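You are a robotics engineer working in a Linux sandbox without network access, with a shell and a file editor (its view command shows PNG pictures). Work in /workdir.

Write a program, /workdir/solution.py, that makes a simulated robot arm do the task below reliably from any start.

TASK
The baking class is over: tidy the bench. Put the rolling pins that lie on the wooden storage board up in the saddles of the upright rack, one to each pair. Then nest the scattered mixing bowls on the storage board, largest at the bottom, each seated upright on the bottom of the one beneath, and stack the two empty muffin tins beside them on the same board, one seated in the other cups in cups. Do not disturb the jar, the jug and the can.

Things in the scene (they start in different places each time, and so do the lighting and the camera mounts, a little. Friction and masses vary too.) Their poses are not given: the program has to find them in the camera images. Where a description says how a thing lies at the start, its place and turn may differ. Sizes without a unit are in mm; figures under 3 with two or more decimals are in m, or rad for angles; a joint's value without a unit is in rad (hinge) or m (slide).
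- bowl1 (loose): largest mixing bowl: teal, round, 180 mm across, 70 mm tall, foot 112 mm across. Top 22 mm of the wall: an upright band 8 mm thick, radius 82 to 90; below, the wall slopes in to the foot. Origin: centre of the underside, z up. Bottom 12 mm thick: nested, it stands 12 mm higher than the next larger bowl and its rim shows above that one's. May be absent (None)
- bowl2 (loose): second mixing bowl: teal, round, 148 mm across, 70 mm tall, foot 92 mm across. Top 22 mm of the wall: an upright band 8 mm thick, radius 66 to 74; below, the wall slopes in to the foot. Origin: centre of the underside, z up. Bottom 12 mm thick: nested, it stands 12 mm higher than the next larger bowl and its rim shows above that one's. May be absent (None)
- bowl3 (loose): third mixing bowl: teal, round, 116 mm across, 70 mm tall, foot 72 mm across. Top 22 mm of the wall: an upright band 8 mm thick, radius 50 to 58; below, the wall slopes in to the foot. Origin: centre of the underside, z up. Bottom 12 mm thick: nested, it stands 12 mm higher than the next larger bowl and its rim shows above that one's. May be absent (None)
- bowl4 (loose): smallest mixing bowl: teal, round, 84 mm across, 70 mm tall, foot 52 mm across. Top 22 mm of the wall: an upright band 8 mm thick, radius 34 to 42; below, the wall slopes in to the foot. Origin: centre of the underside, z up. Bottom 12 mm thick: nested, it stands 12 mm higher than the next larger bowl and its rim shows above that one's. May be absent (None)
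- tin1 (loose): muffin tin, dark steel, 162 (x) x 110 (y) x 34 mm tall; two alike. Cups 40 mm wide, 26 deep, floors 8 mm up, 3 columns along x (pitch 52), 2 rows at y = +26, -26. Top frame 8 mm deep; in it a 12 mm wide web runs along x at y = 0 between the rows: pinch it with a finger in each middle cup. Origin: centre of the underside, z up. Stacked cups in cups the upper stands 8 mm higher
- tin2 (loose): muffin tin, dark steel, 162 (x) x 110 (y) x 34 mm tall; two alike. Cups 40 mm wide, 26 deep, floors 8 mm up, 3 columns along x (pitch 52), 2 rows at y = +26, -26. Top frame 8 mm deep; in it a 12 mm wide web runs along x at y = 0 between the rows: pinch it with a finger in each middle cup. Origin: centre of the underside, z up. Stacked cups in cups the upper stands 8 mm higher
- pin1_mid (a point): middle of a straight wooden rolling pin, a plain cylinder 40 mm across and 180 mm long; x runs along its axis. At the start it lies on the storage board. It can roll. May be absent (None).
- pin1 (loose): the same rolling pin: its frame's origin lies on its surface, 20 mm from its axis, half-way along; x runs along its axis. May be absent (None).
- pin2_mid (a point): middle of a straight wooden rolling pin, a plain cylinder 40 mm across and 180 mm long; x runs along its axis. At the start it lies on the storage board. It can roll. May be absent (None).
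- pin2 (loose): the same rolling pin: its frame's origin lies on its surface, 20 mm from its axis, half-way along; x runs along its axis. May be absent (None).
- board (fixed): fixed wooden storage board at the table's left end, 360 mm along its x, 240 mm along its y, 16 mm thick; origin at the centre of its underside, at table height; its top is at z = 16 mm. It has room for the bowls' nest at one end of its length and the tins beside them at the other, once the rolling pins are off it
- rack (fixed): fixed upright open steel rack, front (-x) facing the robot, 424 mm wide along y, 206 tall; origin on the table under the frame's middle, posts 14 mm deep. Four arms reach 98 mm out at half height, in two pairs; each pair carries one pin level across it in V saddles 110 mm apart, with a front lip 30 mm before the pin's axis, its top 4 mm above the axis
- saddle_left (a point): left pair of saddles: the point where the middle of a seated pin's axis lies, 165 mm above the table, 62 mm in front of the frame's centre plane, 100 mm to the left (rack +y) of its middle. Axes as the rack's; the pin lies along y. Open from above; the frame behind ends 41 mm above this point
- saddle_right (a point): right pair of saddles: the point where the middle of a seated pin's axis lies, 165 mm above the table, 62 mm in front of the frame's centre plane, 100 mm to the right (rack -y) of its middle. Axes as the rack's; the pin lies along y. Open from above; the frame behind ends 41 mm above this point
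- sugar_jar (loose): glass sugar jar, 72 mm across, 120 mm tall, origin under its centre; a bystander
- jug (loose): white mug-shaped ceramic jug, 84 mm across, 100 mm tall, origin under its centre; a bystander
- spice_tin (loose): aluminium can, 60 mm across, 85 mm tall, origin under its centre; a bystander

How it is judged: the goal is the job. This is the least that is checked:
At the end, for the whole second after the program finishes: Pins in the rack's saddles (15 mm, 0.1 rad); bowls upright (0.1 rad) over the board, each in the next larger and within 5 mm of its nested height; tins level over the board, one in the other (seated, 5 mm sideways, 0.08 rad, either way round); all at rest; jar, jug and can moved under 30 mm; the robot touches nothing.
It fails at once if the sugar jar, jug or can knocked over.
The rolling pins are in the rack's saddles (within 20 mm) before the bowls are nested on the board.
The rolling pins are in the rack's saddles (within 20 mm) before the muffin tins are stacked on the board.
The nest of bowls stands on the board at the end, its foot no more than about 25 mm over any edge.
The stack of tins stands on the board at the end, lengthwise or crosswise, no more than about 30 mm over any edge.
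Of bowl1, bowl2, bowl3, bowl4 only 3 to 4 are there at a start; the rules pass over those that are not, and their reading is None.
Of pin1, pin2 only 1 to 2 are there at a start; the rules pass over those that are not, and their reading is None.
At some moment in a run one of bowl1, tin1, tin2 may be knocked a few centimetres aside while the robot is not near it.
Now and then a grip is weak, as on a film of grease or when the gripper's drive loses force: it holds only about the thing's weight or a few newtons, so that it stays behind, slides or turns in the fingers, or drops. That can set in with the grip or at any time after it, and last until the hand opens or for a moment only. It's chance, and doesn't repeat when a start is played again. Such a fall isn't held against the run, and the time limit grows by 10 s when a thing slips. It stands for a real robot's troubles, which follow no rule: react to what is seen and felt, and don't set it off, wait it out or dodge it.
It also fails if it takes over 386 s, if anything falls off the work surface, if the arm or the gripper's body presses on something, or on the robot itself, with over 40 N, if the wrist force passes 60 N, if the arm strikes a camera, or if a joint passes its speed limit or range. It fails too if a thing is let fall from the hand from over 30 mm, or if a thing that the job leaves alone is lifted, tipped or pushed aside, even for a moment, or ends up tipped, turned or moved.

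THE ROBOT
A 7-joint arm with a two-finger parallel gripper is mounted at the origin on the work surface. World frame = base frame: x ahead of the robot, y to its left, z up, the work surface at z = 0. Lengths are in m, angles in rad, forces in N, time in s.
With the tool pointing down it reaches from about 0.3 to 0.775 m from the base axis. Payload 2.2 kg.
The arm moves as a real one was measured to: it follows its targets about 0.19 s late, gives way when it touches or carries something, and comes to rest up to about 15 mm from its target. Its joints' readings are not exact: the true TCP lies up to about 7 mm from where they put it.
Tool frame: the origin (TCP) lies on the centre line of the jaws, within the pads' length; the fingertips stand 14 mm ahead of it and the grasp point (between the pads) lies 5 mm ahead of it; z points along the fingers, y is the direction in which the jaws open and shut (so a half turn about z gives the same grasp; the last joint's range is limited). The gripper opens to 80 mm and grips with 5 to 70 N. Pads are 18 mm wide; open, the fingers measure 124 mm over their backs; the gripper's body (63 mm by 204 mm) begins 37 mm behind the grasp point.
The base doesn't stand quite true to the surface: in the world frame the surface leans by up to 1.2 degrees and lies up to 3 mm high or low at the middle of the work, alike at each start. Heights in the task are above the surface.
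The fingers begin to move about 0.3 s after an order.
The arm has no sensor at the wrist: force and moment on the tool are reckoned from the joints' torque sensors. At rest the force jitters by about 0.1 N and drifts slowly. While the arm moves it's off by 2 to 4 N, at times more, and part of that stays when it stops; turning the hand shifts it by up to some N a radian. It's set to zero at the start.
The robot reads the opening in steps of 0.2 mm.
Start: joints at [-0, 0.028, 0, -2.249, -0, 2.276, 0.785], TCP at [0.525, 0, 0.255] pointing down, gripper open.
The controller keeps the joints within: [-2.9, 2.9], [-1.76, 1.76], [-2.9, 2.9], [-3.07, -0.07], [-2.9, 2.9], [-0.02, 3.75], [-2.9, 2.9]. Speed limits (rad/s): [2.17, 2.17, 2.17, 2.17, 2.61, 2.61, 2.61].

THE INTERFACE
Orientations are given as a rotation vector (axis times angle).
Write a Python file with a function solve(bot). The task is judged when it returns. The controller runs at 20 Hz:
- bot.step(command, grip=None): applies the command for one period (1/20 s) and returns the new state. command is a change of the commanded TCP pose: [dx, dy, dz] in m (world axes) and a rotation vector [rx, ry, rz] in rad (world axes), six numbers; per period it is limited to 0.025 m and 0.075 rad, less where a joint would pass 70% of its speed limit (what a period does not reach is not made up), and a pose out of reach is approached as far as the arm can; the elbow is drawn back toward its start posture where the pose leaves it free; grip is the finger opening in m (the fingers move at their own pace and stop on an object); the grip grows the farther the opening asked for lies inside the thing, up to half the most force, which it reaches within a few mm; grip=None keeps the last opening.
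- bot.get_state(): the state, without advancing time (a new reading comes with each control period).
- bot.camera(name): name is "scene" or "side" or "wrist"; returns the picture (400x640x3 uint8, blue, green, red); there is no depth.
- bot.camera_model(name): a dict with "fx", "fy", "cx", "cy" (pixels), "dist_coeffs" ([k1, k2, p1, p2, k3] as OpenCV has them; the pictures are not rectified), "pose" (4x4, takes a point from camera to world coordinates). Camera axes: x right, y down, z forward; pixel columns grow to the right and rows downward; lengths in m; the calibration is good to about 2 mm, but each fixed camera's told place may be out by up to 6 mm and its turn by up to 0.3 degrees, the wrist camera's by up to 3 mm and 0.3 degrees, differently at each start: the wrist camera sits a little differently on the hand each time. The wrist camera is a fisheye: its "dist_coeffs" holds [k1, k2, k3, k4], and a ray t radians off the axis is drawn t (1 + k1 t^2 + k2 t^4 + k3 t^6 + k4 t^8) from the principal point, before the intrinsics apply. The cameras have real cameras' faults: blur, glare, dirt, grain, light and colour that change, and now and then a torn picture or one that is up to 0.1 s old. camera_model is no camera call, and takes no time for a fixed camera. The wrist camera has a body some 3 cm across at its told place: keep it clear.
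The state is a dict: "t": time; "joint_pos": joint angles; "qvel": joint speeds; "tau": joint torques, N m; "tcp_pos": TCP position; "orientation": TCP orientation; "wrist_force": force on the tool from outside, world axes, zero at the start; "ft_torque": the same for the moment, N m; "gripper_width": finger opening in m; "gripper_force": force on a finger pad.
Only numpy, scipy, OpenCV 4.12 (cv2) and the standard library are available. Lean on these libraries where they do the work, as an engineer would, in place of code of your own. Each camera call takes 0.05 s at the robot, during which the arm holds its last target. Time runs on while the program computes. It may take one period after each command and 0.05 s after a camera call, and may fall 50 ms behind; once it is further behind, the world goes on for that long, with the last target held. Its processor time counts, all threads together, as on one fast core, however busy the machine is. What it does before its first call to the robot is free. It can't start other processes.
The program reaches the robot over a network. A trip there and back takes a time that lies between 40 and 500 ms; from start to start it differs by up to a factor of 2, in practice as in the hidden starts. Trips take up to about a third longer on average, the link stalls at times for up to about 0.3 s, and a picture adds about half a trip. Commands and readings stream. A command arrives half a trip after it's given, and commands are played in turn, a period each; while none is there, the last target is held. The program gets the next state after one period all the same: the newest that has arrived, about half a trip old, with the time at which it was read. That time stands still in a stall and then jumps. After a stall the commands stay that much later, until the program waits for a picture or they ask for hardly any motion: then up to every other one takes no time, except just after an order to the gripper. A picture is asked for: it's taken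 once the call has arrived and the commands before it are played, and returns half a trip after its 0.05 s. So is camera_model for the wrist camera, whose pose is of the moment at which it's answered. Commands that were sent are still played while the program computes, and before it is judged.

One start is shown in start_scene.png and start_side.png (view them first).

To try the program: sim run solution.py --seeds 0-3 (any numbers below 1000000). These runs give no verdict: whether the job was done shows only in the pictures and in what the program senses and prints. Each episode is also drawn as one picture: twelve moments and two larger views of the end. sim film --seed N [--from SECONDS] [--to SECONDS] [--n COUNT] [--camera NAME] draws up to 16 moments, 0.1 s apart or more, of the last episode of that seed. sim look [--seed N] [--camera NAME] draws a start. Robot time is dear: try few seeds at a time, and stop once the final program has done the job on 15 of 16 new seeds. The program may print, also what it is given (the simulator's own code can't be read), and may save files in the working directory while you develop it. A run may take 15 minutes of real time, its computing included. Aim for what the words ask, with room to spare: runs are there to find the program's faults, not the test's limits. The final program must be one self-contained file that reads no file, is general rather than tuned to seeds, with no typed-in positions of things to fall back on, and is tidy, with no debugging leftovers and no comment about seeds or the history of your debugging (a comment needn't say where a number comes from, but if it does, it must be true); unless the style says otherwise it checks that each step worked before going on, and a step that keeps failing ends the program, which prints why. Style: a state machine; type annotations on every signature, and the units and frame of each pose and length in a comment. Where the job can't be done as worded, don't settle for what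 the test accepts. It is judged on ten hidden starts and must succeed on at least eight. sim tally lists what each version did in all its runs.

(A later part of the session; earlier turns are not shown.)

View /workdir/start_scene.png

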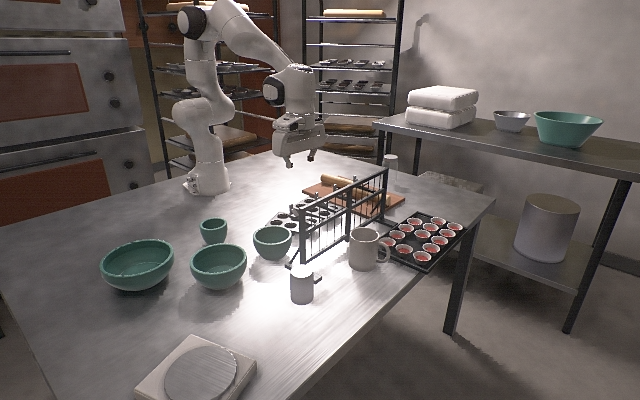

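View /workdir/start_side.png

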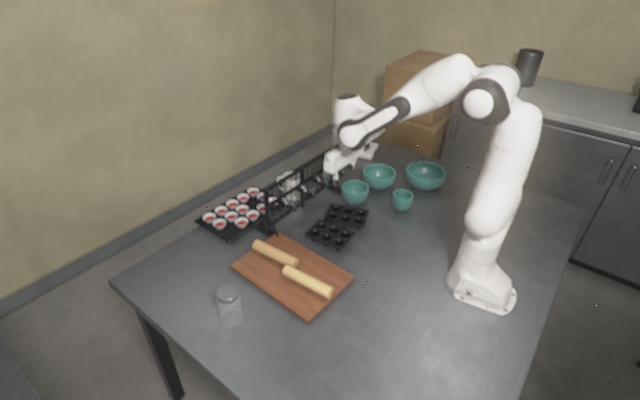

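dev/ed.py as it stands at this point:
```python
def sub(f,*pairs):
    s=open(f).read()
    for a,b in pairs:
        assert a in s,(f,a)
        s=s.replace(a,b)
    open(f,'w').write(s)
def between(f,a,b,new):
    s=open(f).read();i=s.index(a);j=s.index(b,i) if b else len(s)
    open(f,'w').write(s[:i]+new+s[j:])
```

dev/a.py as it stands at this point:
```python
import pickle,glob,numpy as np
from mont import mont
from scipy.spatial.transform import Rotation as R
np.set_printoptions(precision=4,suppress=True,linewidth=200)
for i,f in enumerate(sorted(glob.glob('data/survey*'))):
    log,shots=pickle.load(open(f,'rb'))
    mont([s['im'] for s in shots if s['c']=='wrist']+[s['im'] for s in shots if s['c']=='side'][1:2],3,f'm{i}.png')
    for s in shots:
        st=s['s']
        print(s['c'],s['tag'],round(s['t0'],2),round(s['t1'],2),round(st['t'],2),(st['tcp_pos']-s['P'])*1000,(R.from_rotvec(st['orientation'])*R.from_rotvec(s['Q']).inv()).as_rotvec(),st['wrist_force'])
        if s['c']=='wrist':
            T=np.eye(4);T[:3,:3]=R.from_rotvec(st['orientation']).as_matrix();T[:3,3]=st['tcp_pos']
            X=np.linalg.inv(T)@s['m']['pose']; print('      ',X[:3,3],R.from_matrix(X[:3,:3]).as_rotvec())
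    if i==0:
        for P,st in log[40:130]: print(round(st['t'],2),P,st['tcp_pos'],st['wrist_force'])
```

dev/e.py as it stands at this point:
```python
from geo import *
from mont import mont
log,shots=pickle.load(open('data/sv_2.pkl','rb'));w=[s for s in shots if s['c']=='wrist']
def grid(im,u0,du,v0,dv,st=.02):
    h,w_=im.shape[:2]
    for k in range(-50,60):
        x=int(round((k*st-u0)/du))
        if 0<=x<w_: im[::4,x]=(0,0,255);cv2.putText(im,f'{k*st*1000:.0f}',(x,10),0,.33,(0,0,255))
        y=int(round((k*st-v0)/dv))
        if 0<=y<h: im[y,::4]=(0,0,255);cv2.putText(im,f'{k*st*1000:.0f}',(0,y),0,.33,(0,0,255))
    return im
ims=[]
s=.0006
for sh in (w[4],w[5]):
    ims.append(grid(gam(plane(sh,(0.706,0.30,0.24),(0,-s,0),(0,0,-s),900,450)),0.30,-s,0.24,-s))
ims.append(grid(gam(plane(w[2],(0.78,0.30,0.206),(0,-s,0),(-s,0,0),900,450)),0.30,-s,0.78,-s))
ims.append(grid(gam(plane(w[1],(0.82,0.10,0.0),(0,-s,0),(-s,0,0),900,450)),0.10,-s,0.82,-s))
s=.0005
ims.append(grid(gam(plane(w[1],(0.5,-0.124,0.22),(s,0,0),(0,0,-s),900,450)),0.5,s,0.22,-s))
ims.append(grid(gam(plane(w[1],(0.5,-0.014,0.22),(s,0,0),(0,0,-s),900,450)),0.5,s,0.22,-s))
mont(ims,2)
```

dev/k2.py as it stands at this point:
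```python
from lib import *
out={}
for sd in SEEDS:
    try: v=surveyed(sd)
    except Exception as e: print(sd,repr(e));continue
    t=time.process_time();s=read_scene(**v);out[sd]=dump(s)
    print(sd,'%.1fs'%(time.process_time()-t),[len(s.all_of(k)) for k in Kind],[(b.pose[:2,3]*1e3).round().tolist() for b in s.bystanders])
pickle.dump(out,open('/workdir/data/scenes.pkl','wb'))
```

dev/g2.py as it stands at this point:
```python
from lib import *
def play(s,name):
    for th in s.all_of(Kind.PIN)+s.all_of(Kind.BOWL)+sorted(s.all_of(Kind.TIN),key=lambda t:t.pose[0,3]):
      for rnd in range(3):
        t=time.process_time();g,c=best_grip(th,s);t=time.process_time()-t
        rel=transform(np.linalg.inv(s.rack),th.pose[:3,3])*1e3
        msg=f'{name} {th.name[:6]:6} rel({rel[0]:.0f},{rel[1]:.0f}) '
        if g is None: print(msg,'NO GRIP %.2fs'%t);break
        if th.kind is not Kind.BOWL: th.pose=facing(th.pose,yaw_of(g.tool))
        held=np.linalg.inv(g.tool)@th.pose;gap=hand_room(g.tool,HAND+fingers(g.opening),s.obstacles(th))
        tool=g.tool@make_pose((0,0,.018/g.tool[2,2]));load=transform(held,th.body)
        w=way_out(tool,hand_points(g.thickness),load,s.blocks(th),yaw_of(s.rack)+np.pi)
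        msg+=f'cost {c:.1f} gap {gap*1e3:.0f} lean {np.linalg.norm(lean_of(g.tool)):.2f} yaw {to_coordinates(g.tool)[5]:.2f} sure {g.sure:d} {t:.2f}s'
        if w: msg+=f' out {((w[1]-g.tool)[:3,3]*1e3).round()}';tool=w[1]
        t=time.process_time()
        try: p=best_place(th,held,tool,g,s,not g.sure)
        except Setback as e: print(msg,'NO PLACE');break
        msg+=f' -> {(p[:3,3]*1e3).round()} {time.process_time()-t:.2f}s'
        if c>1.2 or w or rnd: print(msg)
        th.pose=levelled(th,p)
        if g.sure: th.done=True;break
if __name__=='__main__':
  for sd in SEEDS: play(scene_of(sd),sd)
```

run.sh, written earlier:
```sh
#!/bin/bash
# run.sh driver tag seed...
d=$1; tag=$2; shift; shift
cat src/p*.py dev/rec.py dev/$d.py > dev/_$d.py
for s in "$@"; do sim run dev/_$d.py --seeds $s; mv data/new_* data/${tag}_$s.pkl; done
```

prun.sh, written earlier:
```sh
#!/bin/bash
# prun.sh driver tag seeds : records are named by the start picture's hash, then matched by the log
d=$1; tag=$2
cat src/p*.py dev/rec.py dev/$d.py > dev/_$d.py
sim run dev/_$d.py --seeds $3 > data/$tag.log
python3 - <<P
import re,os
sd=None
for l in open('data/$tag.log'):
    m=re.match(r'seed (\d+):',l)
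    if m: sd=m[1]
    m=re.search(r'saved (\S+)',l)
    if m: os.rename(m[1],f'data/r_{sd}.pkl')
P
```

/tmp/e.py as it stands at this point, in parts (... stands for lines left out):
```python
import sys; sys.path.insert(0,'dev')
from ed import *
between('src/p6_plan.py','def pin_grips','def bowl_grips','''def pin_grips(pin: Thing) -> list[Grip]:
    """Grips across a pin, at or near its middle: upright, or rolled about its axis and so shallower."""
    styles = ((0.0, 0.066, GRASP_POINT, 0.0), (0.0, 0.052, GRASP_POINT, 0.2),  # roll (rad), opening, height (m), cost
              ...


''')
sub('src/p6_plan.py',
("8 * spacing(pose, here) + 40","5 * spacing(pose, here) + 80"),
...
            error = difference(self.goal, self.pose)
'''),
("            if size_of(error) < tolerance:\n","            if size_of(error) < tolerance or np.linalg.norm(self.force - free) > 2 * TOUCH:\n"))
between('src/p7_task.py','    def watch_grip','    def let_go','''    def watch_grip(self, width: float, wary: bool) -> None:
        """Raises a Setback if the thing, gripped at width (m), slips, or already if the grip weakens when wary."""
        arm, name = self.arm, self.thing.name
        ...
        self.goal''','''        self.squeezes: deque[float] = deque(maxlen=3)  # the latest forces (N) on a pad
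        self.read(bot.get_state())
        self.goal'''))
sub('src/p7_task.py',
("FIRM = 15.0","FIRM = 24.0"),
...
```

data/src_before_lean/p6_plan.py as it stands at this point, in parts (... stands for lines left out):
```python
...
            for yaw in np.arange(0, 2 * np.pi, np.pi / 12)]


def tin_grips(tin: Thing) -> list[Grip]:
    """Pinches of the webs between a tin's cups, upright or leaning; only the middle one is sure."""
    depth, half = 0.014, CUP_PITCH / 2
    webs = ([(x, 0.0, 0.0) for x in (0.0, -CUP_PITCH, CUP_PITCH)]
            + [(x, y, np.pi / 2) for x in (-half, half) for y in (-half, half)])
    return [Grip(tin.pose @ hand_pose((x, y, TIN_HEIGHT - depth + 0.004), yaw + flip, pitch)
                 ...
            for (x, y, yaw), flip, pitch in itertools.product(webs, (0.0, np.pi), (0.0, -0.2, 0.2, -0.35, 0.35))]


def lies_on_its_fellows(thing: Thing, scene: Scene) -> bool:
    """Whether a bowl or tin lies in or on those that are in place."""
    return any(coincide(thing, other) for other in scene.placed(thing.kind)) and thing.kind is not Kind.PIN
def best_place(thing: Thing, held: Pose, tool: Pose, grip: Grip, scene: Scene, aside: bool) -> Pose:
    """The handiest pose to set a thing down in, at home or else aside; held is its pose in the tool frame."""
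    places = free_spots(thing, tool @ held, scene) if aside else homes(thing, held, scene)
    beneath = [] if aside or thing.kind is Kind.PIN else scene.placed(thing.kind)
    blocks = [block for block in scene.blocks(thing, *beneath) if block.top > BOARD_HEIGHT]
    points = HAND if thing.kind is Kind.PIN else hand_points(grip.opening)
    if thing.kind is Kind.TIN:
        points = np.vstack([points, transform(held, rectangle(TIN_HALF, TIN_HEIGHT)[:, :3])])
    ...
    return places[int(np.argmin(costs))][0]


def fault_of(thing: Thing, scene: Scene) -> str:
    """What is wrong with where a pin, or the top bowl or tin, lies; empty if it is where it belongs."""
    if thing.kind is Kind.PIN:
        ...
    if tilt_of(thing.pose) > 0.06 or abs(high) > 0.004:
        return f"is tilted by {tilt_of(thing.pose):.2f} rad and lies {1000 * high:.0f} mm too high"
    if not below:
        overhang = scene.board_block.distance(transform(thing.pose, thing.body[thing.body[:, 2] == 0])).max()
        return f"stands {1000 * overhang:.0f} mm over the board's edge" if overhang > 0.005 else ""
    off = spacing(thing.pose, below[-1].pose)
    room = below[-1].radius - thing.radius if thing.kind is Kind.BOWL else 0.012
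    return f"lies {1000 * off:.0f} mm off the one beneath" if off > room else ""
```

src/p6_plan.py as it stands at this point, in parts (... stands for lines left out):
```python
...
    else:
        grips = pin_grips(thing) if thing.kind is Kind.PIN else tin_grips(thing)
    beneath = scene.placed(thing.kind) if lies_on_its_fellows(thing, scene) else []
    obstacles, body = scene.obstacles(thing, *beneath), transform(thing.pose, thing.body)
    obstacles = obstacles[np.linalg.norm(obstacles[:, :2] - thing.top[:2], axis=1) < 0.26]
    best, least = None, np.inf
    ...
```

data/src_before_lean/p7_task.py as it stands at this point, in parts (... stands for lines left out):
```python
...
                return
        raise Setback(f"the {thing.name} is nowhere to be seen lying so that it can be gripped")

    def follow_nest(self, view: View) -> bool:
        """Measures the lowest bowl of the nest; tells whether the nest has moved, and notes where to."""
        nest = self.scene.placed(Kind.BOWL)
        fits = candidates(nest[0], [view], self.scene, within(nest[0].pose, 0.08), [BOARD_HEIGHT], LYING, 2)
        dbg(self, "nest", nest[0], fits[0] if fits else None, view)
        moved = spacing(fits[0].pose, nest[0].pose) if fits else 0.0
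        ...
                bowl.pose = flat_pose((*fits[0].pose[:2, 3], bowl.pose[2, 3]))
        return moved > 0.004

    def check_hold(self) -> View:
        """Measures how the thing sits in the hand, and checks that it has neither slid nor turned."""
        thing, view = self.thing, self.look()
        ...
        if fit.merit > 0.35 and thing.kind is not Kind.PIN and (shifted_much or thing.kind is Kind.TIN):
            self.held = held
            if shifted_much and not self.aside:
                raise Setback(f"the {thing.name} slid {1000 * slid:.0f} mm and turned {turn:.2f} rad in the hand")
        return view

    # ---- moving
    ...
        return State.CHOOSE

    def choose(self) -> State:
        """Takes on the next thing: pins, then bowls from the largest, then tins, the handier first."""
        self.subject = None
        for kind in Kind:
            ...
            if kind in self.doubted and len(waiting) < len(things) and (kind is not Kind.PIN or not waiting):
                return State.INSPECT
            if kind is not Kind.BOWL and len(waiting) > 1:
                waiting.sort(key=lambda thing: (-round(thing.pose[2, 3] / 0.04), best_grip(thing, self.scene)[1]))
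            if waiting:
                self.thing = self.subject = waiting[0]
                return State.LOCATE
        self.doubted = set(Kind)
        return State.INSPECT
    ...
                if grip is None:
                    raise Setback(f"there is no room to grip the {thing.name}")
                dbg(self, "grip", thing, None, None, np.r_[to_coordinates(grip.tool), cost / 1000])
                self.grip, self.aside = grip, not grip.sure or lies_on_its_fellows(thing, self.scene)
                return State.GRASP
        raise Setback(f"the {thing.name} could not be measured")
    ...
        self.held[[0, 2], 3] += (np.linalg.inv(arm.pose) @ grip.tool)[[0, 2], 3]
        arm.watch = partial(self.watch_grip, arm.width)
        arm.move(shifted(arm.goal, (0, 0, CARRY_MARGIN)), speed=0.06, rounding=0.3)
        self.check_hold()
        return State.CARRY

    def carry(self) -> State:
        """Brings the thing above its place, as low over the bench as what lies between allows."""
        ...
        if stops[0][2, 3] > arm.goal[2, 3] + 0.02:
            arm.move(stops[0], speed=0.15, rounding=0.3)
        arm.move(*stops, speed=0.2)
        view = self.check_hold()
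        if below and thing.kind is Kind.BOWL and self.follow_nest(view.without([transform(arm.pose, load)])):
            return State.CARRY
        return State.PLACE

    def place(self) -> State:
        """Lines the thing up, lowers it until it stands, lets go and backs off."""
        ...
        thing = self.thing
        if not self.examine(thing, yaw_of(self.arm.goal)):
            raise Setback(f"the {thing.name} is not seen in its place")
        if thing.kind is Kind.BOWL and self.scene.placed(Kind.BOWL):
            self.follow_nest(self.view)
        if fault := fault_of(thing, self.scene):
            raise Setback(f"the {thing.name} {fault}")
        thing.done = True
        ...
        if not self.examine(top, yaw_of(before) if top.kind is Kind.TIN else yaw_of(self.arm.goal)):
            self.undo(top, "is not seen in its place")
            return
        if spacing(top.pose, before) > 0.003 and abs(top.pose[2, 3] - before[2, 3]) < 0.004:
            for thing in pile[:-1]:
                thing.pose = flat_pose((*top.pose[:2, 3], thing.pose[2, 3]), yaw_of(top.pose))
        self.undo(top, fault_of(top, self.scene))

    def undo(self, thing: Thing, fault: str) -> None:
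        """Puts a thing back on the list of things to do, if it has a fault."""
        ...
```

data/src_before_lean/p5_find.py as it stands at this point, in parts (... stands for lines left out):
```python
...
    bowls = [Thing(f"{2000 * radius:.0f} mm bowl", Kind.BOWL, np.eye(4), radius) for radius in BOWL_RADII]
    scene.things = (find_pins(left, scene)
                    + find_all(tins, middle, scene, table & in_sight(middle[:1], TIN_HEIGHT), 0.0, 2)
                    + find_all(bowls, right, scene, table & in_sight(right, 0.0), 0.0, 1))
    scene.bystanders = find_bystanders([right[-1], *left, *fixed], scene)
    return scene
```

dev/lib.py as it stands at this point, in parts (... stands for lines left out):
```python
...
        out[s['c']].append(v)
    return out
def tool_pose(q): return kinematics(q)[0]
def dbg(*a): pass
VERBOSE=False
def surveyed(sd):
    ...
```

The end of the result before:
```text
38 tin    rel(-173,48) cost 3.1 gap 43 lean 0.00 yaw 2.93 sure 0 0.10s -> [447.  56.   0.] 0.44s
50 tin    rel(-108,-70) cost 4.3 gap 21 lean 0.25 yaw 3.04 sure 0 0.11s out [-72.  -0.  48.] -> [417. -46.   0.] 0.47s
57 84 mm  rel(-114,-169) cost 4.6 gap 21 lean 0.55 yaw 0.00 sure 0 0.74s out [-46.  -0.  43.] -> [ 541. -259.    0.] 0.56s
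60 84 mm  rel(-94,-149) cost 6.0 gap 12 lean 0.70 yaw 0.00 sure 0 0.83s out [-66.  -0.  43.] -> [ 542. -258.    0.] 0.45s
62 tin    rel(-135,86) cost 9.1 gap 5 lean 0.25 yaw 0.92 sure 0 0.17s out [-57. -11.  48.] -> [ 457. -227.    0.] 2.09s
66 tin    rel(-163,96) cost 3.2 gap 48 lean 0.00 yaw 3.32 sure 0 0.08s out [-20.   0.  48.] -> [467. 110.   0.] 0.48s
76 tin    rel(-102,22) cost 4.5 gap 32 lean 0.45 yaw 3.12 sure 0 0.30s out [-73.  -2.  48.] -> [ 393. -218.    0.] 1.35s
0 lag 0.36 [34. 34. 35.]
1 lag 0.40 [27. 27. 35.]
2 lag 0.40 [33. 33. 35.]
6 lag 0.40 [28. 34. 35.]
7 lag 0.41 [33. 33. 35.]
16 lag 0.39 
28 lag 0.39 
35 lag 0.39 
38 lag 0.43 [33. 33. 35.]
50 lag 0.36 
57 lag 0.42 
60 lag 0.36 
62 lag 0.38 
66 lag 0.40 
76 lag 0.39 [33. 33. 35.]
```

```bash
cd /workdir && export OMP_NUM_THREADS=1 OPENBLAS_NUM_THREADS=1; cat > /tmp/e.py <<'E'
import sys; sys.path.insert(0,'dev')
from ed import *
between('src/p6_plan.py','def lies_on_its_fellows','    obstacles, body = scene','''def beneath(thing: Thing, scene: Scene) -> list[Thing]:
    """The others of its kind that a bowl or tin lies in or on."""
    return [other for other in scene.all_of(thing.kind) if thing.kind is not Kind.PIN and other is not thing
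            and other.pose[2, 3] < thing.pose[2, 3] and coincide(thing, other)]


def best_grip(thing: Thing, scene: Scene, tool: Pose | None = None) -> tuple[Grip | None, float]:
    """The handiest grip on a thing, for a hand that comes from a tool pose, and its cost."""
    pile = beneath(thing, scene)
    if thing.kind is Kind.BOWL:
        # In a nest only the top BOWL_FLOOR of the wall is free for the outer finger.
        grips = bowl_grips(thing, BOWL_FLOOR - 0.001 if pile or scene.placed(Kind.BOWL) else BOWL_BAND - 0.004)
    else:
        grips = pin_grips(thing) if thing.kind is Kind.PIN else tin_grips(thing, TIN_STEP - 0.001 if pile else 0.014)
''')
sub('src/p6_plan.py',
("obstacles, body = scene.obstacles(thing, *beneath),","obstacles, body = scene.obstacles(thing, *pile),"),
('''def tin_grips(tin: Thing) -> list[Grip]:
    """Pinches of the webs between a tin's cups, upright or leaning; only the upright middle one is sure."""
    depth, half = 0.014, CUP_PITCH / 2
''','''def tin_grips(tin: Thing, depth: float) -> list[Grip]:
    """Pinches, depth (m) deep, of the webs between a tin's cups; only the upright middle one is sure."""
    half = CUP_PITCH / 2
'''),
('''    beneath = [] if aside or thing.kind is Kind.PIN else scene.placed(thing.kind)
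    obstacles = scene.obstacles(thing, *beneath)
    tall = [block for block in scene.blocks(thing, *beneath) if''','''    pile = [] if aside or thing.kind is Kind.PIN else scene.placed(thing.kind)
    obstacles = scene.obstacles(thing, *pile)
    tall = [block for block in scene.blocks(thing, *pile) if'''),
('''        overhang = scene.board_block.distance(transform(thing.pose, thing.body[thing.body[:, 2] == 0])).max()
        return f"stands {1000 * overhang:.0f} mm over the board's edge" if overhang > 0.005 else ""
''','''        return overhang_of(thing, scene, 0.005)
'''),
('''def fault_of(''','''def overhang_of(thing: Thing, scene: Scene, allowed: float) -> str:
    """Says so if the foot of a bowl or tin stands more than allowed (m) over the board's edge."""
    overhang = scene.board_block.distance(transform(thing.pose, thing.body[thing.body[:, 2] == 0])).max()
    return f"stands {1000 * overhang:.0f} mm over the board's edge" if overhang > allowed else ""


def fault_of('''))
sub('src/p7_task.py',
("lies_on_its_fellows(thing, self.scene)","bool(beneath(thing, self.scene))"),
('''                waiting.sort(key=lambda thing: (-round(thing.pose[2, 3] / 0.04), best_grip(thing, self.scene)[1]))
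            if waiting:
                self.thing = self.subject = waiting[0]
''','''                waiting.sort(key=lambda thing: best_grip(thing, self.scene)[1])
            if waiting:
                pile = [thing for thing in waiting if thing is waiting[0] or waiting[0] in beneath(thing, self.scene)]
                self.thing = self.subject = max(pile, key=lambda thing: thing.pose[2, 3])
'''),
('"""Takes on the next thing: pins, then bowls from the largest, then tins, the handier first."""','"""Takes on the next thing (pins, bowls from the largest, tins, the handier first), or what lies on it."""'),
('''        self.undo(top, fault_of(top, self.scene))
''','''        overhang = overhang_of(pile[0], self.scene, 0.018)
        for thing in pile:
            self.undo(thing, overhang or (fault_of(top, self.scene) if thing is top else ""))
'''),
('''        if spacing(top.pose, before) > 0.003 and abs(top.pose[2, 3] - before[2, 3]) < 0.004:
            for thing in pile[:-1]:
                thing.pose = flat_pose((*top.pose[:2, 3], thing.pose[2, 3]), yaw_of(top.pose))
''','''        if top.kind is Kind.BOWL:
            self.follow_nest(self.view, pile[:-1])
        elif abs(top.pose[2, 3] - before[2, 3]) < 0.004:
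            pile[0].pose = flat_pose((*top.pose[:2, 3], pile[0].pose[2, 3]), yaw_of(top.pose))
'''),
('''    def follow_nest(self, view: View) -> bool:
        """Measures the lowest bowl of the nest; tells whether the nest has moved, and notes where to."""
        nest = self.scene.placed(Kind.BOWL)
''','''    def follow_nest(self, view: View, nest: Sequence[Thing]) -> bool:
        """Measures the lowest of some nested bowls; tells whether they have moved, and notes where to."""
        if not nest or nest[0].kind is not Kind.BOWL:
            return False
'''),
('''        view = self.check_hold()
        if below and thing.kind is Kind.BOWL and self.follow_nest(view.without([transform(arm.pose, load)])):
            return State.CARRY
        return State.PLACE
''','''        self.check_hold()
        return State.CARRY if self.follow_nest(self.view.without([transform(arm.pose, load)]), below) else State.PLACE
'''),
('''        if thing.kind is Kind.BOWL and self.scene.placed(Kind.BOWL):
            self.follow_nest(self.view)
''','''        self.follow_nest(self.view, self.scene.placed(thing.kind))
'''),
("    def check_hold(self) -> View:","    def check_hold(self) -> None:"),
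('''rad in the hand")
        return view
''','''rad in the hand")
'''))
sub('src/p5_find.py',
("find_all(bowls, right, scene, table & in_sight(right, 0.0), 0.0, 1)","find_all(bowls, right + middle, scene, table & in_sight(right + middle[:1], 0.0), 0.0, 1)"))
E
python3 /tmp/e.py; sed -i 's/^def dbg(\*a): pass/def dbg(*a):\n    if a[1]=="found" and a[2].kind is Kind.BOWL and DBG: print("%.2f"%a[3].merit,end=" ")\nDBG=False/' dev/lib.py; sed -i 's/^out={}/out={};import lib;lib.DBG=True/' dev/k2.py; python3 dev/k2.py | cut -c1-50;  python3 dev/g2.py | grep -c NO;  dev/prun.sh full f6 14,28,50,62; cut -c1-150 data/f6.log | grep -v "found [0-9tp][0-9i]\|byst\| hold \| place \| lined \| nest "
```

```text
0.86 0.80 0.72 0.71 0 5.0s [1, 4, 2] [[758.0, -281
0.88 0.87 0.85 0.77 1 4.2s [1, 4, 2] [[865.0, 345.
0.89 0.88 0.88 0.87 2 4.5s [1, 4, 2] [[720.0, -237
0.87 0.84 0.82 0.81 6 4.4s [1, 4, 2] [[759.0, -253
0.80 0.80 0.79 7 5.1s [2, 3, 2] [[851.0, 282.0], [
0.90 0.85 0.85 0.82 16 4.2s [2, 4, 2] [[853.0, 278
0.85 0.82 0.80 0.80 28 4.6s [2, 4, 2] [[774.0, -22
0.86 0.78 0.76 35 4.2s [1, 3, 2] [[737.0, -277.0],
0.89 0.88 0.82 0.75 38 4.6s [2, 4, 2] [[778.0, -25
0.87 0.85 0.78 0.70 50 4.6s [2, 4, 2] [[549.0, 570
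0.88 0.85 0.84 0.81 57 4.7s [1, 4, 2] [[754.0, -26
0.88 0.85 0.84 60 4.4s [1, 3, 2] [[858.0, -371.0],
0.87 0.84 0.79 0.79 62 4.7s [2, 4, 2] [[792.0, -27
0.91 0.86 0.86 66 4.5s [1, 3, 2] [[772.0, -238.0],
0.88 0.88 0.82 76 4.6s [2, 3, 2] [[769.0, -270.0],
0
seed 14: ran (230.84 s, 12.07 s of it while the program computed)
  peaks (forces smoothed over 0.04 s; joint_speed as a share of its limit): {'wrist_N': 6.38, 'joint_speed': 0.53}
  printed:
       13.2 fingers  (-0.7,0.8,-0.5) yaw 0.003 tilt 0.000 q 0.72 s 6.00
       21.4 measure pin (571.2,354.1,45.0) yaw 2.137 tilt 0.006 q 0.87 s 0.93
       21.4 grip pin [572.3 354.6 41.2 0.1 0.0 2137.7 0.0]
       28.2 closed pin [39.1 35.0 -1.3 -0.5 0.4 -5.6 7.1 -5.2 -0.2 -0.1 -0.2]
       37.4 down pin [1.0 0.8 -1.6 2.6 -6.1 -3.2 -2.5 -3.4 -1.1 4.2 39.1]
       41.7 measure pin (642.2,152.7,170.2) yaw 1.544 tilt 0.045 q 0.84 s 1.00
     41.7 s  the pin is in place
       44.6 measure pin (642.7,153.5,170.8) yaw 1.552 tilt 0.048 q 0.90 s 1.00
       50.0 measure 180 mm (423.8,-419.9,-0.7) yaw 0.000 tilt 0.008 q 0.86 s 1.00
       50.0 grip 180 mm [381.2 -345.5 65.7 0.2 0.0 523.6 0.0]
       57.0 closed 180 mm [8.2 14.7 1.3 -1.0 1.7 -8.7 0.7 -1.7 -0.8 0.4 0.3]
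     57.1 s  GRASP failed: the grip on the 180 mm bowl is weak, at 14 N
       61.7 measure 180 mm (413.4,-424.0,-0.4) yaw 0.000 tilt 0.005 q 0.87 s 1.00
       61.7 grip 180 mm [370.8 -349.4 65.9 0.1 0.2 523.6 0.0]
       69.0 closed 180 mm [8.1 26.9 1.4 -2.3 1.3 -5.8 -5.4 -1.1 -0.5 0.2 1.5]
     69.1 s  GRASP failed: the grip on the 180 mm bowl is weak, at 15 N
       73.8 measure 180 mm (413.8,-422.4,-0.4) yaw 0.000 tilt 0.005 q 0.86 s 1.00
       73.8 grip 180 mm [371.0 -348.0 65.9 0.2 0.1 523.6 0.0]
       80.7 closed 180 mm [8.1 34.5 1.8 -1.2 1.3 -2.7 -4.4 -1.1 -0.6 1.3 2.3]
       92.1 down 180 mm [0.0 -0.5 -0.5 3.9 -8.7 -10.5 0.9 -0.3 -1.2 0.1 7.7]
       96.0 measure 180 mm (567.5,358.9,16.6) yaw -0.000 tilt 0.015 q 0.92 s 0.99
     96.0 s  the 180 mm bowl is in place
       100.0 measure 148 mm (597.2,-312.5,1.0) yaw -0.000 tilt 0.006 q 0.87 s 1.00
       100.0 grip 148 mm [536.5 -278.1 73.4 -0.1 -0.2 1047.2 0.0]
       107.1 closed 148 mm [7.7 34.2 0.2 -0.9 1.3 -6.6 1.9 -2.0 -0.1 1.0 0.3]
       119.0 down 148 mm [0.0 0.2 1.4 0.5 -4.0 -7.2 1.0 -0.7 -0.0 1.0 7.7]
       122.9 measure 148 mm (564.0,355.3,30.0) yaw -0.000 tilt 0.013 q 0.94 s 1.00
    122.9 s  the 148 mm bowl is in place
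       126.5 measure 84 mm  (481.4,-186.0,0.8) yaw 0.000 tilt 0.009 q 0.91 s 1.00
       126.5 grip 84 mm  [448.4 -167.9 73.1 0.1 0.1 1047.2 0.0]
       133.0 closed 84 mm  [7.9 35.2 0.1 -0.3 0.2 5.8 -2.5 0.9 0.1 0.5 -1.0]
    133.2 s  GRASP failed: the grip on the 84 mm bowl is weak, at 6 N
       137.9 measure 84 mm  (481.7,-183.9,0.6) yaw 0.000 tilt 0.007 q 0.91 s 1.00
       137.9 grip 84 mm  [448.8 -165.5 73.1 0.0 0.1 1047.2 0.0]
       144.1 closed 84 mm  [7.7 32.7 -0.1 0.5 0.6 2.4 -1.0 -0.2 -0.3 0.5 -0.2]
       153.8 down 84 mm  [0.0 0.6 0.2 0.6 -7.8 -5.3 -6.2 0.3 0.1 0.2 7.7]
       157.7 measure 84 mm  (563.2,356.3,42.4) yaw 0.000 tilt 0.012 q 0.90 s 1.00
    157.7 s  the 84 mm bowl is in place
       161.0 measure tin (504.4,134.5,0.8) yaw 2.925 tilt 0.023 q 0.84 s 0.93
       162.4 measure tin (504.8,134.7,0.4) yaw 2.924 tilt 0.016 q 0.79 s 1.00
       162.4 grip tin [505.0 135.1 34.1 -0.5 -0.0 2925.6 0.1]
       168.6 closed tin [11.6 35.0 -0.4 0.4 0.2 2.1 0.1 -4.0 -0.3 1.1 -1.1]
       176.6 down tin [1.0 0.2 -0.1 1.5 2.9 -0.7 2.3 -0.7 1.4 0.8 11.6]
       180.5 measure tin (363.2,369.5,15.6) yaw 1.489 tilt 0.016 q 0.85 s 1.00
    180.5 s  the tin is in place
       183.7 measure tin (551.7,-63.9,0.4) yaw 2.717 tilt 0.014 q 0.77 s 1.00
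       183.7 grip tin [504.5 -42.2 34.2 -0.4 -0.0 2717.9 3.2]
       190.7 closed tin [18.3 33.9 0.0 -0.5 0.1 -2.5 0.3 -2.8 -1.1 2.5 -0.3]
       199.5 down tin [0.0 0.9 -0.6 1.0 -0.6 -7.4 -3.0 -0.5 0.8 0.0 18.3]
       203.3 measure tin (416.9,-60.7,0.4) yaw 2.695 tilt 0.018 q 0.78 s 1.00
       203.3 grip tin [417.2 -60.3 34.2 -0.6 0.2 2696.9 0.2]
       209.4 closed tin [11.6 35.0 -1.1 0.7 0.3 5.7 6.9 -1.8 0.2 1.6 -0.5]
       219.0 down tin [0.0 -0.4 -0.9 7.0 -4.3 0.8 0.8 -1.2 1.0 -0.4 11.6]
       222.9 measure tin (362.7,370.6,26.2) yaw 1.491 tilt 0.013 q 0.85 s 1.00
    222.9 s  the tin is in place
       224.3 measure tin (362.7,370.8,26.5) yaw 1.491 tilt 0.014 q 0.83 s 1.00
       226.4 measure 84 mm  (561.6,357.5,43.3) yaw 0.000 tilt 0.033 q 0.91 s 1.00
       229.2 measure pin (643.3,152.9,169.7) yaw 1.546 tilt 0.030 q 0.89 s 1.00
    229.2 s  the bench is tidy
    saved data/new_1799235319158_83149383.pkl
seed 28: ran (260.8 s, 11.63 s of it while the program computed)
  peaks (forces smoothed over 0.04 s; joint_speed as a share of its limit): {'wrist_N': 7.8, 'joint_speed': 0.56}
  printed:
       14.1 fingers  (1.5,-1.4,1.6) yaw 0.002 tilt 0.000 q 0.64 s 6.00
       23.4 measure pin (400.3,456.6,37.0) yaw 0.502 tilt 0.049 q 0.89 s 1.00
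       23.4 grip pin [399.3 456.0 40.9 -0.1 0.2 3644.1 0.2]
       30.3 closed pin [39.1 35.0 -0.1 -0.5 0.8 0.7 2.4 0.3 -1.0 0.4 0.6]
     30.4 s  GRASP failed: the grip on the pin is weak, at 6 N
       35.5 measure pin (400.2,456.4,37.0) yaw 0.502 tilt 0.044 q 0.89 s 1.00
       35.5 grip pin [399.3 455.8 41.0 -0.1 0.2 3644.0 0.2]
       42.8 closed pin [39.1 35.0 -0.5 -0.2 0.6 0.9 1.8 -3.0 -2.3 -0.5 1.1]
       54.4 down pin [1.0 -1.0 -0.4 1.5 -0.8 4.6 -1.9 -6.8 -0.3 4.5 39.1]
       58.8 measure pin (607.3,229.3,166.2) yaw 1.618 tilt 0.021 q 0.84 s 1.00
     58.8 s  the pin is in place
       61.7 measure pin (560.9,432.1,39.4) yaw 2.938 tilt 0.058 q 0.90 s 1.00
       61.7 grip pin [548.1 435.7 41.0 0.1 0.5 2926.0 0.7]
       69.3 closed pin [39.1 35.0 -0.4 -0.1 0.5 -0.4 2.4 -0.8 -1.2 0.9 0.1]
       80.2 down pin [1.0 -1.6 0.0 7.3 4.8 -4.4 -0.5 -4.0 1.3 3.2 39.1]
       81.3 down pin [0.0 -1.8 0.0 6.9 4.0 -6.1 1.0 -2.9 1.4 4.0 39.1]
       85.9 measure pin (616.1,31.3,165.4) yaw 1.616 tilt 0.010 q 0.88 s 1.00
     85.9 s  the pin is in place
       89.4 measure pin (617.4,32.7,167.5) yaw 1.616 tilt 0.013 q 0.81 s 0.89
       89.4 measure pin (608.5,227.5,166.4) yaw 1.618 tilt 0.004 q 0.92 s 1.00
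       93.7 measure 180 mm (577.7,-367.8,0.2) yaw -0.000 tilt 0.004 q 0.75 s 1.00
       93.7 grip 180 mm [516.8 -307.2 66.0 0.1 -0.1 785.4 0.0]
       101.6 closed 180 mm [8.1 34.2 1.4 -1.6 2.1 -8.5 -2.2 -4.1 -1.7 0.9 1.5]
       114.7 down 180 mm [0.0 0.4 0.6 3.4 -0.8 -7.3 0.5 -1.3 1.4 1.5 7.9]
       119.0 measure 180 mm (566.7,465.4,16.8) yaw 0.000 tilt 0.017 q 0.83 s 0.98
    119.0 s  the 180 mm bowl is in place
       124.2 measure 148 mm (345.3,-420.8,-0.7) yaw -0.000 tilt 0.014 q 0.76 s 1.00
       124.2 grip 148 mm [311.0 -359.4 73.0 -0.3 0.2 523.6 0.0]
       130.7 closed 148 mm [7.9 39.5 0.2 -0.6 0.6 1.2 -4.5 2.6 -0.1 0.9 1.1]
       143.2 down 148 mm [0.0 0.3 0.2 1.1 -3.9 -6.1 -0.3 -1.3 0.3 1.8 7.9]
       147.5 measure 148 mm (566.2,475.8,28.7) yaw 0.000 tilt 0.021 q 0.77 s 1.00
    147.5 s  the 148 mm bowl is in place
       151.5 measure 116 mm (549.4,-131.2,0.9) yaw -0.000 tilt 0.008 q 0.85 s 1.00
       151.5 grip 116 mm [496.8 -117.8 73.2 -0.1 -0.0 1309.0 0.0]
       158.8 closed 116 mm [9.2 33.5 -0.0 -0.3 0.3 5.4 -0.1 2.7 -0.7 1.1 0.3]
       170.1 down 116 mm [0.0 -0.3 1.0 0.8 0.5 -4.2 0.9 -1.6 1.1 1.5 9.2]
       174.3 measure 116 mm (564.1,477.7,41.1) yaw -0.000 tilt 0.009 q 0.84 s 1.00
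    174.3 s  the 116 mm bowl is in place
       178.4 measure 84 mm  (659.8,-212.0,0.2) yaw 0.000 tilt 0.006 q 0.81 s 1.00
       178.4 grip 84 mm  [640.4 -244.8 73.2 -0.2 -0.4 2618.0 0.2]
       185.4 closed 84 mm  [9.2 35.2 -0.4 0.1 0.3 -3.6 3.2 -0.3 -1.2 0.5 0.9]
       197.7 down 84 mm  [0.0 0.9 -0.3 0.4 -3.5 -3.7 -3.7 -1.5 1.7 1.9 9.2]
       201.9 measure 84 mm  (562.4,479.7,53.1) yaw 0.000 tilt 0.016 q 0.70 s 1.00
    201.9 s  the 84 mm bowl is in place
       205.4 measure tin (418.0,183.8,0.4) yaw 0.613 tilt 0.012 q 0.74 s 1.00
       205.4 grip tin [417.7 184.0 34.1 -0.4 -0.1 612.2 0.1]
       212.2 closed tin [11.6 35.0 -0.5 0.7 0.5 3.8 2.0 -0.4 -0.4 0.3 1.5]
       220.0 down tin [0.0 -0.1 0.1 1.4 -2.5 -7.6 -1.8 -1.0 1.3 0.8 11.6]
       224.2 measure tin (355.0,441.1,16.4) yaw 1.463 tilt 0.014 q 0.71 s 1.00
    224.2 s  the tin is in place
       228.1 measure tin (385.7,-209.7,0.6) yaw 2.463 tilt 0.012 q 0.75 s 1.00
       229.9 measure tin (385.1,-209.6,-0.1) yaw 2.463 tilt 0.017 q 0.77 s 1.00
       229.9 grip tin [385.2 -209.1 33.8 -0.7 -0.2 -680.0 0.1]
       236.5 closed tin [11.6 35.0 -0.3 -0.4 0.6 1.1 -1.0 4.6 -1.2 -0.3 1.0]
       249.1 down tin [1.0 -0.6 -0.2 6.3 -5.4 -8.0 0.6 -2.0 -0.2 1.9 11.6]
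       253.2 measure tin (355.3,441.2,24.1) yaw 1.462 tilt 0.018 q 0.75 s 1.00
    253.2 s  the tin is in place
       253.9 measure tin (355.3,441.3,24.0) yaw 1.461 tilt 0.011 q 0.75 s 1.00
       256.2 measure 84 mm  (563.3,478.8,55.9) yaw -0.000 tilt 0.025 q 0.84 s 1.00
       259.2 measure pin (618.4,27.1,166.8) yaw 1.622 tilt 0.025 q 0.78 s 0.84
       259.2 measure pin (608.5,227.0,167.7) yaw 1.621 tilt 0.006 q 0.92 s 1.00
    259.2 s  the bench is tidy
    saved data/new_1799235406998_71283004.pkl
seed 50: ran (247.27 s, 10.0 s of it while the program computed)
  peaks (forces smoothed over 0.04 s; joint_speed as a share of its limit): {'wrist_N': 7.87, 'joint_speed': 0.57}
  printed:
       13.5 fingers  (0.9,1.7,-0.3) yaw 0.002 tilt 0.000 q 0.71 s 6.00
       21.4 measure pin (362.8,311.0,37.0) yaw 2.930 tilt 0.047 q 0.91 s 1.00
       21.4 grip pin [362.0 311.1 40.9 0.1 0.3 2930.5 0.1]
       28.1 closed pin [39.1 35.0 -0.9 0.5 0.6 -1.1 -0.8 2.4 6.6 -1.5 0.0]
       37.6 down pin [1.0 -1.0 -0.4 0.7 2.6 3.1 -0.2 -1.3 -4.5 3.8 39.1]
       41.9 measure pin (616.3,127.8,167.0) yaw 1.590 tilt 0.001 q 0.84 s 1.00
     41.9 s  the pin is in place
       44.9 measure pin (553.0,339.9,36.2) yaw 2.919 tilt 0.061 q 0.89 s 1.00
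       44.9 grip pin [551.9 340.1 40.9 0.1 0.3 2918.2 0.1]
       51.4 closed pin [39.1 35.0 0.1 -1.0 0.8 -15.6 -0.0 3.9 7.2 -1.0 -0.0]
       63.0 down pin [1.0 -1.2 0.0 2.9 4.7 -1.5 -0.2 -1.5 -2.5 3.9 39.1]
       67.5 measure pin (621.2,-70.7,164.0) yaw 1.598 tilt 0.025 q 0.92 s 1.00
     67.5 s  the pin is in place
       70.7 measure pin (622.2,-71.6,167.1) yaw 1.598 tilt 0.012 q 0.75 s 0.88
       70.7 measure pin (616.9,128.0,168.8) yaw 1.601 tilt 0.025 q 0.90 s 1.00
       74.5 measure 180 mm (319.8,-314.6,-1.3) yaw -0.000 tilt 0.014 q 0.77 s 1.00
       74.5 grip 180 mm [320.8 -228.6 65.8 0.0 0.1 -0.0 0.1]
       81.1 closed 180 mm [8.1 34.8 1.0 -1.2 1.2 -1.5 -5.9 -3.0 -0.5 0.6 1.2]
       92.0 down 180 mm [0.0 -1.2 -0.1 4.5 -4.2 -6.5 1.7 0.4 -0.7 0.6 7.9]
       96.4 measure 180 mm (551.9,356.0,16.5) yaw 0.000 tilt 0.002 q 0.84 s 1.00
     96.4 s  the 180 mm bowl is in place
       100.8 measure 148 mm (522.1,-462.0,-0.1) yaw 0.000 tilt 0.009 q 0.81 s 1.00
       100.8 grip 148 mm [487.3 -401.8 72.9 0.3 0.1 523.6 0.0]
       107.3 closed 148 mm [7.9 34.4 -0.1 0.0 1.1 7.4 -3.3 1.9 -0.8 -1.1 0.6]
       119.5 down 148 mm [0.0 -0.5 0.5 0.2 -7.2 -4.5 1.2 0.2 -1.6 1.3 7.7]
       123.3 measure 148 mm (556.3,362.5,29.1) yaw -0.000 tilt 0.005 q 0.84 s 1.00
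    123.3 s  the 148 mm bowl is in place
       126.6 measure 116 mm (414.6,-110.9,0.2) yaw -0.000 tilt 0.004 q 0.86 s 1.00
       126.6 grip 116 mm [368.0 -83.9 73.2 -0.1 0.1 1047.2 0.0]
       132.7 closed 116 mm [9.2 33.7 0.2 0.1 0.5 2.5 3.4 -1.2 1.3 -4.3 -1.1]
       143.0 down 116 mm [0.0 -0.1 -0.4 0.7 -7.5 -1.3 4.2 3.0 -3.7 0.9 9.2]
       146.8 measure 116 mm (556.5,364.0,42.2) yaw 0.000 tilt 0.006 q 0.89 s 1.00
    146.8 s  the 116 mm bowl is in place
       150.9 measure 84 mm  (570.1,-260.4,0.4) yaw 0.000 tilt 0.004 q 0.84 s 1.00
       150.9 grip 84 mm  [532.0 -260.2 73.1 -0.1 -0.0 1570.8 0.1]
       157.6 closed 84 mm  [8.1 35.4 0.0 -0.3 0.3 5.1 -3.8 4.2 3.3 -3.6 -0.6]
       168.8 down 84 mm  [0.0 1.1 0.7 0.5 -2.5 -6.0 0.6 3.3 -3.6 2.2 8.1]
       172.5 measure 84 mm  (555.2,367.4,55.0) yaw 0.000 tilt 0.014 q 0.85 s 1.00
    172.5 s  the 84 mm bowl is in place
       175.9 measure tin (479.0,133.6,-0.5) yaw 0.070 tilt 0.012 q 0.77 s 1.00
       175.9 grip tin [478.9 133.9 33.9 -0.3 -0.0 3212.8 0.2]
       181.9 closed tin [11.6 35.0 -0.5 0.6 0.9 3.7 0.4 -1.6 7.9 0.5 -0.5]
       190.3 down tin [0.0 -1.0 -0.7 0.9 2.0 8.1 -5.5 2.6 -4.3 1.0 11.6]
       194.1 measure tin (342.5,327.6,16.6) yaw 1.655 tilt 0.018 q 0.79 s 1.00
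    194.1 s  the tin is in place
       197.4 measure tin (576.8,-46.9,-0.6) yaw 1.456 tilt 0.014 q 0.74 s 0.99
       197.4 grip tin [547.1 -69.5 33.6 -28.3 -248.0 3030.0 4.3]
       204.8 closed tin [15.1 33.1 0.5 -0.4 0.5 0.9 -1.9 -4.3 6.1 -1.2 1.7]
       214.0 down tin [0.0 0.7 -0.4 0.2 -2.7 -6.5 -4.3 6.0 -0.7 0.9 15.0]
       218.7 measure tin (417.9,-46.8,-0.5) yaw 1.422 tilt 0.008 q 0.82 s 1.00
       218.7 grip tin [418.1 -46.6 33.8 -0.2 0.2 1422.8 0.0]
       225.9 closed tin [11.6 35.0 -0.0 0.6 0.5 3.3 -0.4 0.5 3.1 -4.1 -0.3]
       235.3 down tin [0.0 -0.1 0.1 6.4 -0.8 -6.0 -3.1 3.9 -4.8 0.9 11.6]
       239.1 measure tin (342.9,328.6,26.1) yaw 1.655 tilt 0.016 q 0.82 s 1.00
    239.1 s  the tin is in place
       240.4 measure tin (342.8,328.6,26.1) yaw 1.656 tilt 0.020 q 0.84 s 1.00
       242.6 measure 84 mm  (555.6,366.7,54.4) yaw -0.000 tilt 0.012 q 0.84 s 1.00
       245.6 measure pin (621.6,-67.4,169.0) yaw 1.596 tilt 0.016 q 0.80 s 0.82
       245.6 measure pin (617.3,127.6,168.5) yaw 1.603 tilt 0.029 q 0.89 s 1.00
    245.6 s  the bench is tidy
    saved data/new_1799235374987_77228756.pkl
seed 62: ran (225.32 s, 11.18 s of it while the program computed)
  peaks (forces smoothed over 0.04 s; joint_speed as a share of its limit): {'wrist_N': 5.45, 'joint_speed': 0.53}
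  printed:
       14.0 fingers  (-1.2,-0.7,-0.5) yaw 0.004 tilt 0.000 q 0.68 s 6.00
       22.7 measure pin (389.6,351.6,38.9) yaw 0.039 tilt 0.064 q 0.85 s 1.00
       22.7 grip pin [388.8 351.5 41.1 -0.0 0.2 3181.7 0.1]
       29.7 closed pin [39.1 35.0 -0.2 -0.4 0.7 1.0 1.3 3.7 5.9 -0.5 1.7]
       40.1 down pin [0.0 -1.1 -1.1 1.0 2.3 3.4 -1.4 2.3 -3.4 3.2 39.1]
       44.5 measure pin (637.6,141.0,168.7) yaw 1.600 tilt 0.026 q 0.90 s 1.00
     44.5 s  the pin is in place
       47.9 measure pin (571.7,357.4,38.6) yaw 0.231 tilt 0.027 q 0.91 s 1.00
       47.9 grip pin [572.1 357.6 41.2 -0.0 0.1 3372.8 0.2]
       54.6 closed pin [39.1 35.0 0.3 -0.7 0.4 -9.6 -4.2 1.6 6.2 2.1 0.7]
       66.7 down pin [0.0 -1.7 0.4 0.5 3.7 1.5 2.9 4.6 -2.6 1.1 39.1]
       71.5 measure pin (642.1,-58.4,167.2) yaw 1.595 tilt 0.001 q 0.78 s 1.00
     71.5 s  the pin is in place
       74.7 measure pin (642.1,-61.1,170.0) yaw 1.591 tilt 0.006 q 0.86 s 0.83
       74.7 measure pin (636.9,139.8,169.5) yaw 1.609 tilt 0.039 q 0.92 s 1.00
       78.7 measure 180 mm (323.4,-360.5,-0.5) yaw -0.000 tilt 0.007 q 0.82 s 1.00
       78.7 grip 180 mm [280.8 -285.9 65.9 -0.0 0.2 523.6 0.0]
       85.3 closed 180 mm [8.1 34.8 2.0 -1.3 1.4 -2.6 -8.6 -1.2 0.0 -1.5 1.9]
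       96.4 down 180 mm [0.0 -0.9 -0.0 4.1 -6.3 -8.9 1.1 0.2 -2.5 1.5 7.9]
       100.4 measure 180 mm (571.1,362.0,16.9) yaw 0.000 tilt 0.021 q 0.89 s 1.00
    100.4 s  the 180 mm bowl is in place
       105.2 measure 148 mm (497.9,-460.0,0.6) yaw -0.000 tilt 0.012 q 0.84 s 1.00
       105.2 grip 148 mm [463.0 -398.8 73.5 -0.6 0.3 523.6 0.0]
       111.7 closed 148 mm [8.6 38.5 -0.4 0.0 0.6 6.5 -3.6 -0.1 1.1 -1.4 0.5]
       124.0 down 148 mm [0.0 -0.5 0.1 0.9 -8.4 -3.4 2.2 1.1 -2.2 2.6 8.6]
       128.0 measure 148 mm (575.3,367.0,29.9) yaw 0.000 tilt 0.003 q 0.81 s 1.00
    128.0 s  the 148 mm bowl is in place
       132.4 measure 116 mm (613.9,-310.9,1.2) yaw -0.000 tilt 0.004 q 0.85 s 1.00
       132.4 grip 116 mm [587.0 -264.2 73.6 -0.4 0.2 523.6 0.0]
       139.4 closed 116 mm [8.7 35.7 -0.9 -0.8 0.5 -5.3 4.6 -3.3 1.8 -1.4 0.7]
       151.9 down 116 mm [0.0 0.8 0.6 0.8 -5.0 -5.1 1.6 0.4 -2.6 2.2 8.7]
       155.9 measure 116 mm (576.0,367.1,43.0) yaw -0.000 tilt 0.026 q 0.84 s 1.00
    155.9 s  the 116 mm bowl is in place
       159.8 measure 84 mm  (488.3,-269.5,1.6) yaw -0.000 tilt 0.010 q 0.84 s 1.00
       159.8 grip 84 mm  [461.4 -242.4 73.5 -0.4 0.4 785.4 0.0]
       166.0 closed 84 mm  [9.1 33.6 -0.2 -0.2 0.0 5.5 -2.9 12.3 2.0 -2.7 0.7]
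       177.2 down 84 mm  [0.0 0.7 0.4 1.1 -0.9 -3.2 3.8 1.6 -2.7 1.9 9.1]
       181.2 measure 84 mm  (576.4,369.1,56.4) yaw -0.000 tilt 0.018 q 0.83 s 1.00
    181.2 s  the 84 mm bowl is in place
       185.4 measure tin (492.4,-144.9,0.0) yaw 0.055 tilt 0.003 q 0.84 s 1.00
       185.4 grip tin [492.4 -145.0 34.1 0.1 -0.4 3196.5 0.2]
       192.0 closed tin [11.6 35.0 -0.1 0.3 0.6 6.5 -2.8 7.5 5.5 2.7 0.2]
       201.4 down tin [1.0 -0.4 -1.6 1.0 -3.1 2.1 -1.0 3.0 -3.6 2.0 11.6]
       205.3 measure tin (372.7,362.5,15.7) yaw 1.564 tilt 0.011 q 0.82 s 1.00
    205.3 s  the tin is in place
       208.1 measure tin (595.4,142.9,1.4) yaw 0.914 tilt 0.010 q 0.81 s 0.82
       210.6 measure tin (596.3,141.9,1.4) yaw 0.913 tilt 0.039 q 0.78 s 0.84
    210.6 s  LOCATE failed: there is no room to grip the tin
       213.9 measure tin (596.3,142.0,1.4) yaw 0.914 tilt 0.040 q 0.77 s 0.86
    213.9 s  LOCATE failed: there is no room to grip the tin
       217.1 measure tin (596.3,142.1,1.4) yaw 0.914 tilt 0.036 q 0.76 s 0.86
    217.1 s  LOCATE failed: there is no room to grip the tin
       220.3 measure tin (596.1,142.2,1.4) yaw 0.915 tilt 0.031 q 0.77 s 0.86
    220.3 s  LOCATE failed: there is no room to grip the tin
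       223.6 measure tin (596.4,142.1,1.5) yaw 0.914 tilt 0.045 q 0.77 s 0.86
    223.6 s  LOCATE failed: there is no room to grip the tin
    223.6 s  giving up, as that keeps failing
    saved data/new_1799235351195_84500252.pkl
seed 14 drawn, picture: /workdir/pics/film_49_14.png
seed 28 drawn, picture: /workdir/pics/film_49_28.png
seed 50 drawn, picture: /workdir/pics/film_49_50.png
seed 62 drawn, picture: /workdir/pics/film_49_62.png
4 run
```

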